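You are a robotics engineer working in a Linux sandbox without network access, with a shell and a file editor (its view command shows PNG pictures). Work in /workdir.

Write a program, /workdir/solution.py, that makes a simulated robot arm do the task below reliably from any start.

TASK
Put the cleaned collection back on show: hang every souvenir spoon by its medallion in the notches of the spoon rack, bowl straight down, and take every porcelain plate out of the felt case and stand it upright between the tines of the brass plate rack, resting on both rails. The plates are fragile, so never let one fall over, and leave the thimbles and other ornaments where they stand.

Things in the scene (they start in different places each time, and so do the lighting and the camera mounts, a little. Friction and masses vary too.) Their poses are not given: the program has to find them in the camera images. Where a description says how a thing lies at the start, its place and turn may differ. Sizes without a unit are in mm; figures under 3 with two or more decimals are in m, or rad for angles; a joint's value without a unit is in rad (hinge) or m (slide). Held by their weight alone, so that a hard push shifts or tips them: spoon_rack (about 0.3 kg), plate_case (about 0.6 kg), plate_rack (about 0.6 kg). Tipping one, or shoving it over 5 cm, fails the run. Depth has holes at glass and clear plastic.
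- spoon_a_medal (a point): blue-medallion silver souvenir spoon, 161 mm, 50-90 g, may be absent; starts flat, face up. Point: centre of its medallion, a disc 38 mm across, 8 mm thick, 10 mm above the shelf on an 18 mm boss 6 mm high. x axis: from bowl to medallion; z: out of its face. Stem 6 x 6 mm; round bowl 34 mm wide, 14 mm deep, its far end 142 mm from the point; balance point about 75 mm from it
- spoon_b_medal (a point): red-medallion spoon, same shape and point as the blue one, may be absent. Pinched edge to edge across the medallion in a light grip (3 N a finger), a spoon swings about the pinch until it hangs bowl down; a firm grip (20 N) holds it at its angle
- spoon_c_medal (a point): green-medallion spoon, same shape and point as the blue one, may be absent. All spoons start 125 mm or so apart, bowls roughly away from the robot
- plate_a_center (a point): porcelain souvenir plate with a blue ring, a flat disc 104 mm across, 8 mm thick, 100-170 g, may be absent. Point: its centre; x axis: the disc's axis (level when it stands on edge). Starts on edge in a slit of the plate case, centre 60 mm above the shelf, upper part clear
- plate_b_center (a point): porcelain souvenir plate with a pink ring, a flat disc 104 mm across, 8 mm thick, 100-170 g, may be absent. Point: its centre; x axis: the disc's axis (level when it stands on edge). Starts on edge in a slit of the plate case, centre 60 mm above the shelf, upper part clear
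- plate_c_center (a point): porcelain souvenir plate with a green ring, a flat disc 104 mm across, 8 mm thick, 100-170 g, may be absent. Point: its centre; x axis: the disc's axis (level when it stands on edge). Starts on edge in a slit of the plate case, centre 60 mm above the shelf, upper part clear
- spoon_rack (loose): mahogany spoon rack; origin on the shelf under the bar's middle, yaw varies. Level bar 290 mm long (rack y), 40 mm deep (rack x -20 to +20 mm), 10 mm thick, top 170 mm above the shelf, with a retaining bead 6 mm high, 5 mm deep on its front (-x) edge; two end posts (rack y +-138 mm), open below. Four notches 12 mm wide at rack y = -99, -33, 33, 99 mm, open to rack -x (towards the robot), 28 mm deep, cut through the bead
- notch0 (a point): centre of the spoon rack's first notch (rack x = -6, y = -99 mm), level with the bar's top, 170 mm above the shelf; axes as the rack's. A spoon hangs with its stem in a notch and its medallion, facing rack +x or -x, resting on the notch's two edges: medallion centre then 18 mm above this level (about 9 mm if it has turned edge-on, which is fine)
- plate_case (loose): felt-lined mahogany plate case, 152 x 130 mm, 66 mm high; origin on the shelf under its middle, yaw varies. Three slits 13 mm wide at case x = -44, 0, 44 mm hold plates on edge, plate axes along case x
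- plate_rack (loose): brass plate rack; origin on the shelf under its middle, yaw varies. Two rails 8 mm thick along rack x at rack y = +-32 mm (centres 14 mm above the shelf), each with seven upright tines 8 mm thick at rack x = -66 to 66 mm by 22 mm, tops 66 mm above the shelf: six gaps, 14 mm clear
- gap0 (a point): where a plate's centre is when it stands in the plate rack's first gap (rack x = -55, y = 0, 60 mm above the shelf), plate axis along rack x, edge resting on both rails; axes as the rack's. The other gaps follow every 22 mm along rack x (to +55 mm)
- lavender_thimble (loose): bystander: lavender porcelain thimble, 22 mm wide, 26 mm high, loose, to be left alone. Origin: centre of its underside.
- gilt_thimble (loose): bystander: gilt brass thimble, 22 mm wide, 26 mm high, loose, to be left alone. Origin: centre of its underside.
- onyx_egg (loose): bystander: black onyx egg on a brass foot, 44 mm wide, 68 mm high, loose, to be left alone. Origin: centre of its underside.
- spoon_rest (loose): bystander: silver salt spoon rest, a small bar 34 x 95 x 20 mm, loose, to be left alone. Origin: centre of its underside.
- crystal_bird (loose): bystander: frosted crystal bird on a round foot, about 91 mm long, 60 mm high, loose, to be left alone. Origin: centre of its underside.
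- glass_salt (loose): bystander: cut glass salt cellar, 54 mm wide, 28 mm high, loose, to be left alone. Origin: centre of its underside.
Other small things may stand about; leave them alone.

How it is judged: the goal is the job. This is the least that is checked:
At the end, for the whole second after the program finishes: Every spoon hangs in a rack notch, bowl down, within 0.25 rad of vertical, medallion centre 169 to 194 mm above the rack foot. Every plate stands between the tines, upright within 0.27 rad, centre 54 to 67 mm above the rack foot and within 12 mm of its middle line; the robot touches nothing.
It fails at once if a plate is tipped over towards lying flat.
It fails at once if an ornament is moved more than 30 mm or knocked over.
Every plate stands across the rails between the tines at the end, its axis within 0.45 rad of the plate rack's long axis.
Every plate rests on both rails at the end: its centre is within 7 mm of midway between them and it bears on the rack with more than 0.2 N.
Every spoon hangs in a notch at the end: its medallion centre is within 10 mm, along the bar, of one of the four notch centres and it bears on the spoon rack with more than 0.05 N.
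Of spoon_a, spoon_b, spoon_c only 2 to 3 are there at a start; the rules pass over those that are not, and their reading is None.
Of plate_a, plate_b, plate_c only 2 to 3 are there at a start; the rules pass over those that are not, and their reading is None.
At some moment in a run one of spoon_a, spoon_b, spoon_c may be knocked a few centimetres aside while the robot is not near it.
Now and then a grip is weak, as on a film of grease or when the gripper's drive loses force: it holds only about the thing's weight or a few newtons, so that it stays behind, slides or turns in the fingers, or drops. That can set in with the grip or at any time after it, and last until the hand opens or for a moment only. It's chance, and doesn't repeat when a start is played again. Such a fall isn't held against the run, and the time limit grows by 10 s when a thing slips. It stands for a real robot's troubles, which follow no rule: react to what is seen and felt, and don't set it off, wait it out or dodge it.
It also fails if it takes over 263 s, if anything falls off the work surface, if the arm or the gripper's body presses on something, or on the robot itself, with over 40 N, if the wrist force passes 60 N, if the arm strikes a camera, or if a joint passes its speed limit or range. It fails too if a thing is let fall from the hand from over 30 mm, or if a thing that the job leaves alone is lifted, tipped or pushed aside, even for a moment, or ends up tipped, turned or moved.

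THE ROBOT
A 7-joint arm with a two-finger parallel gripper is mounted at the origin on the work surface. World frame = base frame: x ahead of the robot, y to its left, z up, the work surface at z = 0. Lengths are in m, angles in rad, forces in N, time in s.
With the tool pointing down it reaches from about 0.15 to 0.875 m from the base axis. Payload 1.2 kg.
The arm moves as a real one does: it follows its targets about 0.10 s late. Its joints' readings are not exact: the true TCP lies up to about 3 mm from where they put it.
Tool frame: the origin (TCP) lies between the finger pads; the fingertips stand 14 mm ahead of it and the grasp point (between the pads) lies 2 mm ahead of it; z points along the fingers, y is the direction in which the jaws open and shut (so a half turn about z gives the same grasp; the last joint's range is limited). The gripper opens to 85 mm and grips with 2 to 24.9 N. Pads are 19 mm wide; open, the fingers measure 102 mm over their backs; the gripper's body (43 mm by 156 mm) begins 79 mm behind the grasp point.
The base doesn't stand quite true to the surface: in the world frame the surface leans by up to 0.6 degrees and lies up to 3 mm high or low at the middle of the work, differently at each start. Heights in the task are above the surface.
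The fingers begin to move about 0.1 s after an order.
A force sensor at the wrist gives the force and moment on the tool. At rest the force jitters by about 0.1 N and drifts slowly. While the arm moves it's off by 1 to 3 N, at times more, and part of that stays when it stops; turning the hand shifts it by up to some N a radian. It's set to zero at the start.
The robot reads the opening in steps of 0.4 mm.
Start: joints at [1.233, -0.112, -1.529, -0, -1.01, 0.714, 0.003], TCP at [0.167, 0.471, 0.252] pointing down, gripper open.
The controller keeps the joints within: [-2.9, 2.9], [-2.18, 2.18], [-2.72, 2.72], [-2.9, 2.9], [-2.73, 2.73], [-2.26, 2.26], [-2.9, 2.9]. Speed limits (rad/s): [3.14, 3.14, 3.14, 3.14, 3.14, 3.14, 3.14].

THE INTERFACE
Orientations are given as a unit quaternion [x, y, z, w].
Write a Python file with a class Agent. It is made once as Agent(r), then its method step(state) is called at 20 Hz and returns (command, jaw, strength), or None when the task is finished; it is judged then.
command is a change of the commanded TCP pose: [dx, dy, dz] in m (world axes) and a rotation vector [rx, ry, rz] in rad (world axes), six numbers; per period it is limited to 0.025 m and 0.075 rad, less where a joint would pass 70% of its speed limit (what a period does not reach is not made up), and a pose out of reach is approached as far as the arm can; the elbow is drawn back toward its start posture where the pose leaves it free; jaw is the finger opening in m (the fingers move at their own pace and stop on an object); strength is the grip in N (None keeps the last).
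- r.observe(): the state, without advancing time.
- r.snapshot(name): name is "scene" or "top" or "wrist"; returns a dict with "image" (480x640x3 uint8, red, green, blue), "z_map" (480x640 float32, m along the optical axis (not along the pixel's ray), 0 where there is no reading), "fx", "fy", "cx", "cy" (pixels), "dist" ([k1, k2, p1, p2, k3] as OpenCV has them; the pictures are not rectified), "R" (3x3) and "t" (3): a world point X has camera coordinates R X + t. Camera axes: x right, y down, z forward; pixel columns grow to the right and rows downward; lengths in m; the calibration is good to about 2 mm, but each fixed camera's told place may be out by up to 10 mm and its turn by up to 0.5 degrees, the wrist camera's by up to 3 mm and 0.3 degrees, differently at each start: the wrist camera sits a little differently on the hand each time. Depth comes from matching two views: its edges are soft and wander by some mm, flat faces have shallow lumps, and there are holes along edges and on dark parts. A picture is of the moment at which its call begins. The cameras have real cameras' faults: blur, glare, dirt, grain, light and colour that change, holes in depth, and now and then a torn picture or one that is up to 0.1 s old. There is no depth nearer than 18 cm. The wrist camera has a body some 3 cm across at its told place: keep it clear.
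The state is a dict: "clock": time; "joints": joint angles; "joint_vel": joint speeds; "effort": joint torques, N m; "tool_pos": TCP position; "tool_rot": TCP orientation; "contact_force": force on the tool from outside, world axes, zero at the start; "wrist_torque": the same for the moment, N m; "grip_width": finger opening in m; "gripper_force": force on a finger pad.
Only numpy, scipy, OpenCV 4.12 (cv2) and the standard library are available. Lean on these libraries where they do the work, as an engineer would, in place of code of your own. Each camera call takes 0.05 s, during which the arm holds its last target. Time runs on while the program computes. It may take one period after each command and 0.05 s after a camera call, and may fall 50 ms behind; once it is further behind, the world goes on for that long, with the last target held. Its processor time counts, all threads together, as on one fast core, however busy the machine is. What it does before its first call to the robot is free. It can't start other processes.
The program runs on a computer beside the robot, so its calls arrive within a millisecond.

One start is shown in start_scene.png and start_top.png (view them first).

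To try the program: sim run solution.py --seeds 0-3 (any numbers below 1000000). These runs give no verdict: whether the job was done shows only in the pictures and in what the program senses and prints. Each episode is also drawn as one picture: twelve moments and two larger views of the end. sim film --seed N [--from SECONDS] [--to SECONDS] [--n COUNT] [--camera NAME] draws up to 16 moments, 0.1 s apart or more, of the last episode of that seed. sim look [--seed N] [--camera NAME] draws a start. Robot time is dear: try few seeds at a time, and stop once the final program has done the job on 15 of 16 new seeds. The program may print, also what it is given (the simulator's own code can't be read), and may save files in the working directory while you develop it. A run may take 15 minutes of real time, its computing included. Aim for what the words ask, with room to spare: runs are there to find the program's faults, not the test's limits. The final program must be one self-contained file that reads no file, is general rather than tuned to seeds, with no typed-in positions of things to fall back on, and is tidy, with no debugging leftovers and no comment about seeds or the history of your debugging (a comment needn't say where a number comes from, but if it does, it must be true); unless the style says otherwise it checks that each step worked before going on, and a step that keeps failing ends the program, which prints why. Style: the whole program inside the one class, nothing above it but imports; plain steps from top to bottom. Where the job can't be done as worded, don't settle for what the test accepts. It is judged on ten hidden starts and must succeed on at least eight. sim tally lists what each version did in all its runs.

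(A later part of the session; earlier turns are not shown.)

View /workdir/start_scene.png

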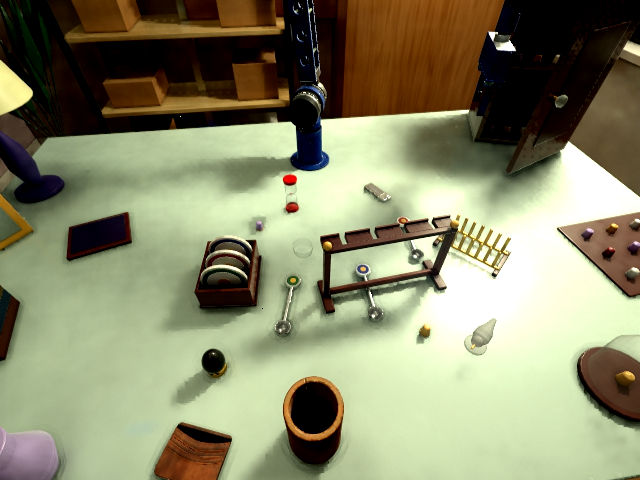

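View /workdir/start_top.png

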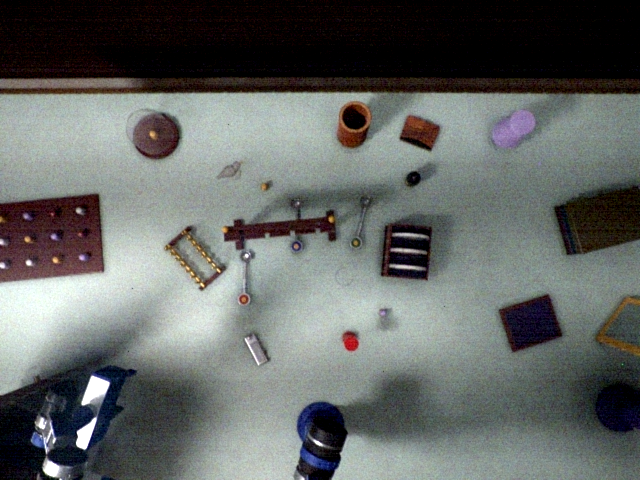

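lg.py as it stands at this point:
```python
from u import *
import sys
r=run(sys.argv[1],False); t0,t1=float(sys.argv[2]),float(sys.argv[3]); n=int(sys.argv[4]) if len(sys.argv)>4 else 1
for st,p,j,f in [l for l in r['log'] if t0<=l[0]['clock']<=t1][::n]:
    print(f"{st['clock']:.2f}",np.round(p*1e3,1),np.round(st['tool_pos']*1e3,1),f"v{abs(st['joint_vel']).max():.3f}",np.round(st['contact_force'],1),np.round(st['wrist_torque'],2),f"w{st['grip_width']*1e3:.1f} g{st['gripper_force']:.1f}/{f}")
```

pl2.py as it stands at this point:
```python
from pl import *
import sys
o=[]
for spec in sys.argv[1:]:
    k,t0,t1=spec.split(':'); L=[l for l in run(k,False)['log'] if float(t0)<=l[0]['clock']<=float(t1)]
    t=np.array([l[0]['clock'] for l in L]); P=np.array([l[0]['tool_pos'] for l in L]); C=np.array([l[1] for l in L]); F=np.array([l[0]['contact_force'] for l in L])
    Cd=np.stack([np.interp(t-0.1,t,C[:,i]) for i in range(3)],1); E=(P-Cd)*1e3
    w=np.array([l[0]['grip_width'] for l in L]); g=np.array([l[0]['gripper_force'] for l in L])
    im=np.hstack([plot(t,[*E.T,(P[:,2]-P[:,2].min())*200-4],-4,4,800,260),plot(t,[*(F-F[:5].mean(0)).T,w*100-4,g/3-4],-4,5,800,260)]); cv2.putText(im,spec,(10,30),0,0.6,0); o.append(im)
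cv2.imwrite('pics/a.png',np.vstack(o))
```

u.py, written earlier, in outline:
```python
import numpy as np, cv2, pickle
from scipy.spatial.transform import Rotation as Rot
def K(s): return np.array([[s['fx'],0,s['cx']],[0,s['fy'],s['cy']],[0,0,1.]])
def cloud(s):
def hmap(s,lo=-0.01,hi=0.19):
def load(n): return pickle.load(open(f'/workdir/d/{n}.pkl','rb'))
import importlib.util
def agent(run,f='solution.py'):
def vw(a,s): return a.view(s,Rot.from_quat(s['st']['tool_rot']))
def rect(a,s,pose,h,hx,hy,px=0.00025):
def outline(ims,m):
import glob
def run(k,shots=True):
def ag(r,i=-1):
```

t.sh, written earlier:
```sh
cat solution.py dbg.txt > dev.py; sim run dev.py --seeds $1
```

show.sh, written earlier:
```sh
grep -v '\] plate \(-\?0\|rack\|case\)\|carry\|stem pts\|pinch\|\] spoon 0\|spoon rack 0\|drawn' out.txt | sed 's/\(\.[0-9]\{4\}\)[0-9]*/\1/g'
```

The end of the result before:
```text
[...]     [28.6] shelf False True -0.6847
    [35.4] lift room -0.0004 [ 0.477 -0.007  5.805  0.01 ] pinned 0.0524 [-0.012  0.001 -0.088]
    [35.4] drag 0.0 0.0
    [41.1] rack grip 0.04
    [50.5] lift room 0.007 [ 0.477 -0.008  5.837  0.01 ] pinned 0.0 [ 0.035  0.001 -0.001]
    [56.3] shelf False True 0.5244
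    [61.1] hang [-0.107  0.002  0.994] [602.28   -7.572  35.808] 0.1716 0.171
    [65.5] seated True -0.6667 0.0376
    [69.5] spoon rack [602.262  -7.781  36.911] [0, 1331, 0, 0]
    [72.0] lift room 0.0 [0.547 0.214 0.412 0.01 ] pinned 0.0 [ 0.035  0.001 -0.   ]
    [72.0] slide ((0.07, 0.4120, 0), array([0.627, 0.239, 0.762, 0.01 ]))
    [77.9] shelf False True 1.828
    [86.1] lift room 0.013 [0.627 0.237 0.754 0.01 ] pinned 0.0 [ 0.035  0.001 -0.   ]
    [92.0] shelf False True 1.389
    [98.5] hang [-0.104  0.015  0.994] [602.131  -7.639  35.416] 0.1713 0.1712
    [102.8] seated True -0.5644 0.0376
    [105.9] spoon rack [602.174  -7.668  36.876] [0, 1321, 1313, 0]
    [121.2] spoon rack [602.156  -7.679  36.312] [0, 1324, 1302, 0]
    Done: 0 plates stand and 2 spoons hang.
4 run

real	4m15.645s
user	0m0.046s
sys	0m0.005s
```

```bash
cd /workdir; python3 lg.py 89362 125.5 131.4 4 | cut -c1-60;  rm d/run_*; time sh t.sh 16,19,23,32,38,50,51,56 > out.txt; sh show.sh | grep -v 'shelf False True\|\] hang\|grasp False'
```

```text
125.51 [ 584.2 -195.   250.5] [ 585.  -196.3  245.5] v0.129 
125.71 [ 571.7 -171.   260.2] [ 582.8 -191.6  254.7] v0.230 
125.91 [ 550.4 -130.3  276.8] [ 566.9 -160.7  267.3] v0.463 
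126.11 [530.1 -91.4 292.6] [ 545.3 -118.4  285.1] v0.454 [ 0
126.31 [520.6 -73.2 300. ] [526.5 -80.1 299.7] v0.248 [-0.1 
126.51 [520.6 -73.1 300. ] [520.9 -71.6 301.9] v0.026 [-0.  
126.71 [520.6 -73.1 300. ] [520.4 -72.7 300.5] v0.012 [ 0.2 
126.91 [520.6 -73.1 300. ] [520.4 -74.1 300.4] v0.014 [ 0.3 
127.11 [520.6 -73.1 300. ] [520.2 -75.6 300.4] v0.015 [-0.3 
127.31 [520.6 -73.1 300. ] [520.1 -76.  300.4] v0.002 [ 0.1 
127.51 [520.6 -73.1 300. ] [520.2 -76.1 300.4] v0.003 [ 0.1 
127.71 [520.6 -73.1 300. ] [520.1 -76.1 300.4] v0.002 [ 0.2 
127.91 [520.3 -75.1 300.2] [520.2 -76.1 300.4] v0.001 [ 0.2 
128.11 [520.6 -73.1 300. ] [520.5 -73.7 300.2] v0.048 [-0.3 
128.31 [520.6 -73.1 300. ] [521.1 -69.6 299.9] v0.027 [-0.2 
128.51 [520.6 -73.1 300. ] [521.2 -68.7 299.7] v0.013 [ 0.1 
128.71 [520.6 -73.1 300. ] [521.  -69.8 299.6] v0.011 [ 0.3 
128.91 [520.6 -73.1 300. ] [520.8 -71.1 299.6] v0.014 [ 0.1 
129.11 [520.6 -73.1 300. ] [520.8 -71.7 299.5] v0.003 [ 0.2 
129.31 [520.6 -73.1 300. ] [520.7 -71.9 299.5] v0.003 [ 0.1 
129.51 [520.6 -73.1 300. ] [520.7 -71.8 299.5] v0.002 [ 0.1 
129.71 [520.6 -73.1 300. ] [520.7 -72.2 299.5] v0.012 [0.2 0
129.91 [520.6 -73.1 300. ] [520.7 -72.3 299.5] v0.002 [-0.  
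130.11 [520.6 -73.1 300. ] [520.7 -72.5 299.5] v0.005 [-0.3 
130.31 [520.6 -73.1 300. ] [520.8 -71.9 299.5] v0.006 [-0.3 
130.51 [520.6 -73.1 300. ] [520.8 -71.6 299.5] v0.001 [-0.2 
130.71 [520.6 -73.1 300. ] [520.8 -71.5 299.5] v0.001 [-0.2 
130.91 [520.6 -73.1 300. ] [520.8 -71.5 299.5] v0.003 [ 0.1 
131.11 [520.6 -73.1 300. ] [520.8 -71.4 299.8] v0.003 [-0.  
seed 16: ran (187.84 s, 5.34 s of it while the program computed)
  peaks (forces smoothed over 0.04 s; joint_speed as a share of its limit): {'wrist_N': 6.12, 'joint_speed': 0.47}
  printed:
    key 93080
    [18.7] lift room 0.015 [0.399 0.162 0.237 0.01 ] pinned 0.0 [0. 0. 0.]
    [33.5] seated True -0.4393 0.0376
    [40.7] spoon rack [583.631 108.121 -45.942] [0, 1319, 0, 0]
    [43.0] lift room 0.0 [ 0.438 -0.222  6.161  0.01 ] pinned 0.0 [ 0.001 -0.    -0.004]
    [43.0] slide ((0.07, -0.1220, -0.3), array([ 0.463, -0.197,  6.161,  0.01 ]))
    [54.4] lift room 0.0106 [ 0.463 -0.198  6.158  0.01 ] pinned 0.0 [ 0.001 -0.    -0.004]
    [74.7] seated True -0.218 0.0376
    [78.2] spoon rack [583.619 108.201 -44.704] [0, 1301, 1338, 0]
    [81.8] lift room 0.0 [0.457 0.055 0.53  0.01 ] pinned 0.0 [ 0.001  0.    -0.004]
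    [81.8] slide ((0, 0.5299, 0.3), array([0.432, 0.055, 0.53 , 0.01 ]))
    [93.7] lift room 0.015 [0.434 0.054 0.531 0.01 ] pinned 0.0 [ 0.001  0.    -0.004]
    [108.5] seated True -0.0898 0.0376
    [112.3] spoon rack [583.637 107.753 -45.113] [1257, 1294, 1315, 0]
    [132.7] plate down True 0 0.3667 [-1.713 -0.283  3.339]
    [155.1] plate down True 0 -0.1357 [-1.177 -0.071  2.75 ]
    [177.8] plate down True 0 -0.7173 [-1.264 -0.39   2.809]
    [186.3] spoon rack [583.771 107.764 -45.674] [1227, 1293, 1324, 0]
    Done: 3 plates stand and 3 spoons hang.
seed 19: ran (223.11 s, 9.46 s of it while the program computed)
  peaks (forces smoothed over 0.04 s; joint_speed as a share of its limit): {'wrist_N': 5.71, 'joint_speed': 0.58}
  printed:
    key 30050
    [18.7] lift room 0.0 [ 0.559 -0.059  0.193  0.01 ] pinned 0.061 [ 0.001 -0.    -0.001]
    [18.7] drag 0.0266 ((0, -0.5073, 0.55), array([ 0.533, -0.055,  0.193,  0.01 ]))
    [34.4] lift room 0.0 [ 0.568 -0.072  0.325  0.01 ] pinned 0.0608 [ 0.004 -0.001  0.018]
    [34.4] drag 0.0308 ((0, -0.3753, 0.95), array([ 0.537, -0.068,  0.325,  0.01 ]))
    [50.5] lift room -0.0005 [ 0.538 -0.069  0.332  0.01 ] pinned 0.0576 [-0.015  0.002 -0.106]
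    [50.5] drag 0.0 0.0
    [56.2] rack grip 0.04
    [67.0] lift room 0.0 [ 0.538 -0.068  0.319  0.01 ] pinned 0.0 [ 0.035 -0.005 -0.   ]
    [67.0] slide ((0.092, 0.3188, 0.75), array([ 0.513, -0.043,  0.319,  0.01 ]))
    [81.3] lift room 0.015 [0.448 0.168 0.434 0.01 ] pinned 0.0 [ 0.035 -0.005 -0.   ]
    [98.4] seated True 0.0656 0.0376
    [101.8] spoon rack [ 682.416   41.572 -135.796] [0, 1256, 0, 0]
    [103.2] lift room 0.015 [ 0.516 -0.043  0.312  0.01 ] pinned 0.0 [ 0.035 -0.005 -0.001]
    [119.0] seated True -0.5295 0.0376
    [122.3] spoon rack [ 682.485   41.536 -133.949] [0, 1252, 1254, 0]
    [156.5] plate down True 0 -0.5395 [-0.46   0.16   1.562]
    [178.7] plate down True 0 -0.5146 [ 0.284 -0.674  3.234]
    [201.4] plate down True 0 -0.4998 [0.03  0.508 1.407]
    [221.6] spoon rack [ 682.443   41.491 -137.103] [0, 1284, 1283, 0]
    Done: 3 plates stand and 2 spoons hang.
seed 23: ran (187.67 s, 4.32 s of it while the program computed)
  peaks (forces smoothed over 0.04 s; joint_speed as a share of its limit): {'wrist_N': 6.75, 'joint_speed': 0.47}
  printed:
    key 78707
    [21.1] lift room 0.015 [ 0.479 -0.083  6.134  0.01 ] pinned 0.0 [0. 0. 0.]
    [36.8] seated True 0.3841 0.0376
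    [40.5] spoon rack [ 572.549  135.152 -116.505] [0, 1309, 0, 0]
    [42.2] lift room 0.015 [0.356 0.079 0.227 0.01 ] pinned 0.0 [0.001 0.    0.002]
    [61.2] seated True 0.7602 0.0376
    [64.8] spoon rack [ 572.506  135.084 -115.428] [0, 1300, 1326, 0]
    [66.9] lift room 0.0 [ 0.503 -0.182  6.012  0.01 ] pinned 0.0 [0.001 0.    0.003]
    [66.9] slide ((0, -0.2713, 0.55), array([ 0.503, -0.157,  6.012,  0.01 ]))
    [77.8] lift room 0.0141 [ 0.505 -0.156  6.016  0.01 ] pinned 0.0 [0.001 0.    0.003]
    [98.9] seated True -0.0587 0.0376
    [103.3] spoon rack [ 572.475  134.975 -116.915] [1295, 1295, 1321, 0]
    [131.1] plate down True 0 0.1239 [-1.569 -2.289  3.042]
    [154.1] plate down True 0 -0.2429 [-1.374 -1.94   2.086]
    [178.7] plate down True 0 -0.6271 [-1.725 -1.922  2.396]
    [186.2] spoon rack [ 572.516  134.844 -116.961] [1182, 1287, 1325, 0]
    Done: 3 plates stand and 3 spoons hang.
seed 32: ran (187.58 s, 7.38 s of it while the program computed)
  peaks (forces smoothed over 0.04 s; joint_speed as a share of its limit): {'wrist_N': 5.97, 'joint_speed': 0.46}
  printed:
    key 79681
    [20.0] lift room 0.0 [ 0.561 -0.002  0.002  0.01 ] pinned 0.0543 [ 0.001 -0.    -0.003]
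    [20.0] drag 0.0198 ((0, 0.0018, 0.55), array([ 0.541, -0.   ,  0.002,  0.01 ]))
    [34.1] lift room 0.0 [ 0.545 -0.001  0.003  0.01 ] pinned 0.0536 [-0.013  0.001 -0.102]
    [34.1] drag 0.0 0.0
    [40.0] rack grip 0.04
    [51.0] lift room 0.0043 [ 0.546 -0.001 -0.004  0.01 ] pinned 0.0 [ 0.035 -0.002  0.001]
    [70.9] seated True 0.2178 0.0376
    [74.3] spoon rack [684.145  17.968 -54.676] [0, 1281, 0, 0]
    [76.5] lift room 0.015 [ 0.458 -0.022  5.911  0.01 ] pinned 0.0 [ 0.035 -0.002  0.001]
    [96.9] seated True 0.1514 0.0376
    [101.2] spoon rack [686.165  17.964 -58.072] [0, 1284, 1287, 0]
    [123.4] plate down True 0 3.63 [-0.301 -0.478  3.57 ]
    [145.0] plate down True 0 -0.4028 [ 0.015 -0.125  1.834]
    [167.0] plate down True 0 -0.5398 [-0.268 -0.77   2.669]
    [186.1] spoon rack [686.107  17.948 -58.504] [0, 1261, 1309, 0]
    Done: 3 plates stand and 2 spoons hang.
seed 38: ran (169.34 s, 4.29 s of it while the program computed)
  peaks (forces smoothed over 0.04 s; joint_speed as a share of its limit): {'wrist_N': 4.54, 'joint_speed': 0.46}
  printed:
    key 43170
    [19.4] lift room 0.015 [0.394 0.188 0.104 0.01 ] pinned 0.0 [0. 0. 0.]
    [35.3] seated True -1.1446 0.0376
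    [41.5] spoon rack [ 629.612  101.943 -109.613] [0, 1282, 0, 0]
    [46.2] lift room 0.0 [ 0.468 -0.135  0.278  0.01 ] pinned 0.0 [ 0.001 -0.001 -0.014]
    [46.2] slide ((0.07, 0.2782, 0), array([ 0.493, -0.11 ,  0.278,  0.01 ]))
    [58.0] lift room 0.0121 [ 0.494 -0.108  0.275  0.01 ] pinned 0.0 [ 0.001 -0.001 -0.014]
    [76.0] seated True -0.9813 0.0376
    [80.5] spoon rack [ 629.789  102.353 -109.421] [0, 1246, 1296, 0]
    [101.2] plate down True 0 4.3143 [-0.092 -0.502  1.135]
    [122.6] plate down True 0 -0.0823 [-0.124 -1.272  3.171]
    [144.4] plate down True 0 -0.2484 [-0.129 -0.592  2.44 ]
    [167.8] spoon rack [ 629.74   102.295 -109.843] [0, 1277, 1289, 0]
    Done: 3 plates stand and 2 spoons hang.
seed 50: ran (157.67 s, 5.07 s of it while the program computed)
  peaks (forces smoothed over 0.04 s; joint_speed as a share of its limit): {'wrist_N': 3.96, 'joint_speed': 0.48}
  printed:
    key 38756
    [17.8] lift room 0.013 [0.501 0.118 0.191 0.01 ] pinned 0.0 [0. 0. 0.]
    [32.8] seated True -0.018 0.0376
    [36.3] spoon rack [688.717  65.138 -47.464] [0, 1263, 0, 0]
    [38.2] lift room 0.0029 [ 0.53  -0.152  5.994  0.01 ] pinned 0.0 [ 0.001 -0.001 -0.002]
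    [38.2] slide ((0, -0.2893, 0), array([ 0.53 , -0.127,  5.994,  0.01 ]))
    [50.1] lift room 0.015 [ 0.531 -0.125  5.994  0.01 ] pinned 0.0 [ 0.001 -0.001 -0.002]
    [66.1] seated True -0.3136 0.0376
    [69.7] spoon rack [688.707  65.138 -48.843] [0, 1211, 1265, 0]
    [92.5] plate down True 0 -0.2985 [ 0.118 -0.687  3.679]
    [114.0] plate down True 0 -0.6 [0.272 0.152 2.725]
    [135.7] plate down True 0 -0.896 [ 0.248 -0.571  3.511]
    [156.1] spoon rack [688.676  65.222 -48.026] [0, 1232, 1225, 0]
    Done: 3 plates stand and 2 spoons hang.
seed 51: ran (225.72 s, 11.12 s of it while the program computed)
  peaks (forces smoothed over 0.04 s; joint_speed as a share of its limit): {'wrist_N': 7.26, 'joint_speed': 0.43}
  printed:
    key 95039
    [22.6] lift room -0.0007 [ 0.51  -0.137  0.001  0.01 ] pinned 0.0522 [ 0.    -0.     0.001]
    [22.6] drag 0.0314 ((0.07, 0.0006, 0.95), array([ 0.48 , -0.136,  0.001,  0.01 ]))
    [38.8] lift room -0.0019 [ 0.48  -0.135 -0.009  0.01 ] pinned 0.051 [-0.025 -0.001 -0.161]
    [38.8] drag 0.0 0.0
    [38.8] drag 0.0 0.0
    [44.9] rack grip 0.04
    [55.1] lift room 0.0005 [ 0.492 -0.145  0.042  0.01 ] pinned 0.0087 [ 0.026 -0.001 -0.005]
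    [55.1] drag 0.0 0.0
    [58.0] lift room 0.015 [ 0.456 -0.055  6.007  0.01 ] pinned 0.0 [ 0.026 -0.001 -0.005]
    [72.1] seated True 0.1164 0.0376
    [75.7] spoon rack [ 625.785 -107.277  -38.293] [0, 1175, 0, 0]
    [79.3] lift room 0.0008 [ 0.491 -0.144  0.04   0.01 ] pinned 0.0085 [ 0.026 -0.001 -0.004]
    [79.3] drag 0.0 0.0
    [101.1] plate down True 0 -0.1394 [-1.146 -0.491  2.848]
    [123.5] plate down True 0 13.0961 [-1.522 -0.751  5.988]
    [148.7] plate down True 0 -0.6595 [-0.296 -0.599  2.288]
    [175.5] lift room -0.0159 [ 0.492 -0.144  0.039  0.01 ] pinned 0.0086 [ 0.026 -0.001 -0.005]
    [175.5] drag 0.0 0.0
    [181.2] rack grip 0.04
    [190.7] lift room -0.015 [ 0.484 -0.144  0.052  0.01 ] pinned 0.0 [ 0.034 -0.001 -0.   ]
    [190.7] slide ((0.07, 0.0516, 0.55), array([ 0.374, -0.119,  0.052,  0.01 ]))
    [204.6] lift room 0.015 [ 0.375 -0.119  0.05   0.01 ] pinned 0.0 [ 0.034 -0.001 -0.   ]
    [219.3] seated True 0.1388 0.0376
    [222.8] spoon rack [ 634.518 -107.544  -34.852] [0, 1230, 1268, 0]
    [224.2] spoon rack [ 634.462 -107.609  -35.332] [0, 1248, 1248, 0]
    Done: 3 plates stand and 2 spoons hang.
seed 56: ran (261.29 s, 10.69 s of it while the program computed)
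  peaks (forces smoothed over 0.04 s; joint_speed as a share of its limit): {'wrist_N': 5.84, 'joint_speed': 0.48}
  printed:
    key 77514
    [19.9] lift room -0.0405 [0.554 0.043 5.965 0.01 ] pinned 0.115 [ 0.001 -0.001 -0.005]
    [19.9] drag 0.0509 ((0, 0.0780, 0.75), array([0.496, 0.118, 0.078, 0.01 ]))
    [34.0] lift room -0.0415 [0.552 0.042 5.987 0.01 ] pinned 0.1239 [-0.02   0.001  0.149]
    [34.0] drag 0.0195 None
    [34.0] drag 0.0788 ((0.07, -0.2964, -0.55), array([0.532, 0.04 , 5.987, 0.01 ]))
    [48.4] lift room -0.043 [0.534 0.039 5.976 0.01 ] pinned 0.1257 [-0.033  0.001  0.053]
    [48.4] drag 0.0217 None
    [48.4] drag 0.0607 None
    [55.9] rack grip 0.04
    [66.0] lift room 0.0 [0.532 0.039 5.99  0.01 ] pinned 0.0563 [ 0.038 -0.004  0.004]
    [66.0] drag 0.02 ((0, 0.0794, 0.3), array([0.477, 0.12 , 0.079, 0.01 ]))
    [81.2] lift room 0.0 [0.532 0.039 5.979 0.01 ] pinned 0.0537 [ 0.031 -0.004  0.148]
    [81.2] drag 0.0 0.0
    [81.2] drag 0.0591 ((0, -0.3037, 0.55), array([0.473, 0.035, 5.979, 0.01 ]))
    [96.0] lift room -0.0139 [0.478 0.12  0.073 0.01 ] pinned 0.0278 [-0.004 -0.002 -0.192]
    [96.0] drag 0.0 0.0
    [96.0] drag 0.0 0.0
    [102.0] rack grip 0.04
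    [112.1] lift room 0.0116 [0.474 0.034 6.002 0.01 ] pinned 0.0 [ 0.04  -0.004 -0.002]
    [128.6] seated True -0.1649 0.0376
    [132.4] spoon rack [618.553  68.546 -77.061] [0, 1218, 0, 0]
    [135.9] lift room 0.0118 [0.479 0.119 0.074 0.01 ] pinned 0.0 [ 0.04  -0.003 -0.001]
    [154.1] seated True -0.4957 0.0376
    [157.9] spoon rack [618.619  68.655 -76.601] [0, 1175, 1261, 0]
    [159.9] lift room 0.0043 [ 0.421 -0.166  5.981  0.01 ] pinned 0.0 [ 0.039 -0.003 -0.001]
    [174.7] seated True -0.7208 0.0376
    [182.1] spoon rack [618.546  68.414 -75.845] [1121, 1010, 1262, 0]
    [204.5] plate down True 0 0.9878 [-0.901 -0.649  3.577]
    [228.9] plate down True 0 -0.2179 [-0.801 -0.69   2.718]
    [251.1] plate down True 0 4.5241 [-1.206  0.128  2.698]
    [259.8] spoon rack [618.541  68.48  -76.955] [1167, 1133, 1225, 0]
    Done: 3 plates stand and 3 spoons hang.
8 run

real	11m40.657s
user	0m0.026s
sys	0m0.026s
```

```bash
cd /workdir; python3 pl2.py 93080:33:41 93080:66:76 30050:23:30 95039:44:51 95039:114:125 79681:88:99; cat > tm.py <<'E'
from u import *
import sys
for k in sys.argv[1:]:
    L=run(k,False)['log']; t=np.array([l[0]['clock'] for l in L]); C=np.array([l[1] for l in L]); still=np.linalg.norm(np.diff(C,axis=0),axis=1)<1e-7
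    print(k,t[-1],'still',np.diff(t)[still].sum())
E
python3 tm.py 93080 77514 38756; python3 -c "
from u import *
for l in [l for l in run(93080,False)['log'] if 35.5<l[0]['clock']<40.8][::4]: print(round(l[0]['clock'],1),(l[0]['tool_pos']-l[1])*1e3,l[0]['joints'])"; sim film --seed 19 --from 24 --to 28 --n 6 --camera wrist
```

View /workdir/pics/a.png

View /workdir/pics/part_6_19.png

```text
93080 186.325 still 57.69999999999998
77514 259.7833 still 86.3499999999998
38756 156.1333 still 47.80000000000001
35.5 [ 21.1977 -14.9166 -11.2641] [ 0.148   0.1139 -1.296   0.0108 -0.9547  0.8358  0.196 ]
35.7 [ 20.5651 -13.8346 -10.0899] [ 0.1979  0.028  -1.3438  0.0082 -0.9814  0.8166  0.2441]
35.9 [ 4.1977 -0.0255 -0.2018] [ 0.2526 -0.0426 -1.3777  0.0045 -1.0042  0.8086  0.2888]
36.1 [-0.5219  1.8683  1.4419] [ 0.2616 -0.0581 -1.389   0.0002 -1.0082  0.8017  0.3008]
36.3 [-0.3444  0.2909  0.3908] [ 0.2587 -0.0581 -1.3909  0.     -1.0084  0.8005  0.3023]
36.5 [ 0.2374 -1.6485  0.301 ] [ 0.2548 -0.0581 -1.3911  0.     -1.0084  0.8001  0.3028]
36.7 [ 0.5347 -2.5452  0.2892] [ 0.2532 -0.0581 -1.3911 -0.0003 -1.0084  0.7998  0.303 ]
36.9 [ 0.5667 -2.6409  0.2836] [ 0.253  -0.0581 -1.3911 -0.0002 -1.0084  0.7998  0.303 ]
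37.1 [ 0.5946 -2.6722  0.2971] [ 0.253  -0.0581 -1.3911 -0.0002 -1.0084  0.7998  0.3031]
37.3 [ 0.5969 -2.6732  0.2969] [ 0.253  -0.0581 -1.3911 -0.0003 -1.0084  0.7998  0.3031]
37.5 [ 0.5595 -2.5127  0.2754] [ 0.253  -0.0581 -1.3911 -0.0002 -1.0084  0.7998  0.3031]
37.7 [-0.1363  0.4774 -0.2114] [ 0.2591 -0.0571 -1.3911 -0.0002 -1.0084  0.7998  0.3031]
37.9 [-0.7737  3.0158 -0.3108] [ 0.2641 -0.0569 -1.3911 -0.0001 -1.0084  0.7997  0.3032]
38.1 [-0.8886  3.4968 -0.3277] [ 0.2649 -0.0569 -1.3911  0.0001 -1.0083  0.7998  0.3032]
38.3 [-0.8187  3.2005 -0.3471] [ 0.2642 -0.0569 -1.3911  0.0002 -1.0084  0.7998  0.3032]
38.5 [-0.5432  2.4314 -0.3182] [ 0.2626 -0.0569 -1.3911  0.0003 -1.0082  0.7998  0.3032]
38.7 [-0.392   1.877  -0.3151] [ 0.2615 -0.0569 -1.3911  0.0003 -1.0082  0.7998  0.3032]
38.9 [-0.3498  1.9113 -0.315 ] [ 0.2615 -0.0569 -1.3911  0.0003 -1.008   0.7998  0.3032]
39.1 [-0.1552  0.8917 -0.1513] [ 0.2613 -0.0569 -1.3911  0.0003 -1.008   0.7998  0.3032]
39.3 [-0.2515  1.5174 -0.3075] [ 0.2608 -0.0569 -1.3911  0.0003 -1.008   0.7998  0.3032]
39.5 [-0.1966  1.2918 -0.308 ] [ 0.2603 -0.0569 -1.3911  0.0003 -1.0081  0.7998  0.3032]
39.7 [-0.1755  1.2262 -0.3018] [ 0.2602 -0.0569 -1.3911  0.0003 -1.008   0.7998  0.3032]
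39.9 [-0.1735  1.2388 -0.3018] [ 0.2602 -0.0569 -1.3911  0.0003 -1.008   0.7998  0.3032]
40.1 [-0.1252  1.0657 -0.3037] [ 0.26   -0.0569 -1.3911  0.0002 -1.008   0.7998  0.3032]
40.3 [-0.1076  0.9898 -0.2945] [ 0.2599 -0.0569 -1.3911  0.0001 -1.008   0.7998  0.3032]
40.5 [-0.1029  0.977  -0.2984] [ 0.2599 -0.0569 -1.3911  0.     -1.008   0.7998  0.3032]
40.7 [0.5221 1.3642 0.0794] [ 0.2599 -0.0569 -1.3911  0.     -1.008   0.7998  0.3032]
picture: /workdir/pics/part_6_19.png
```

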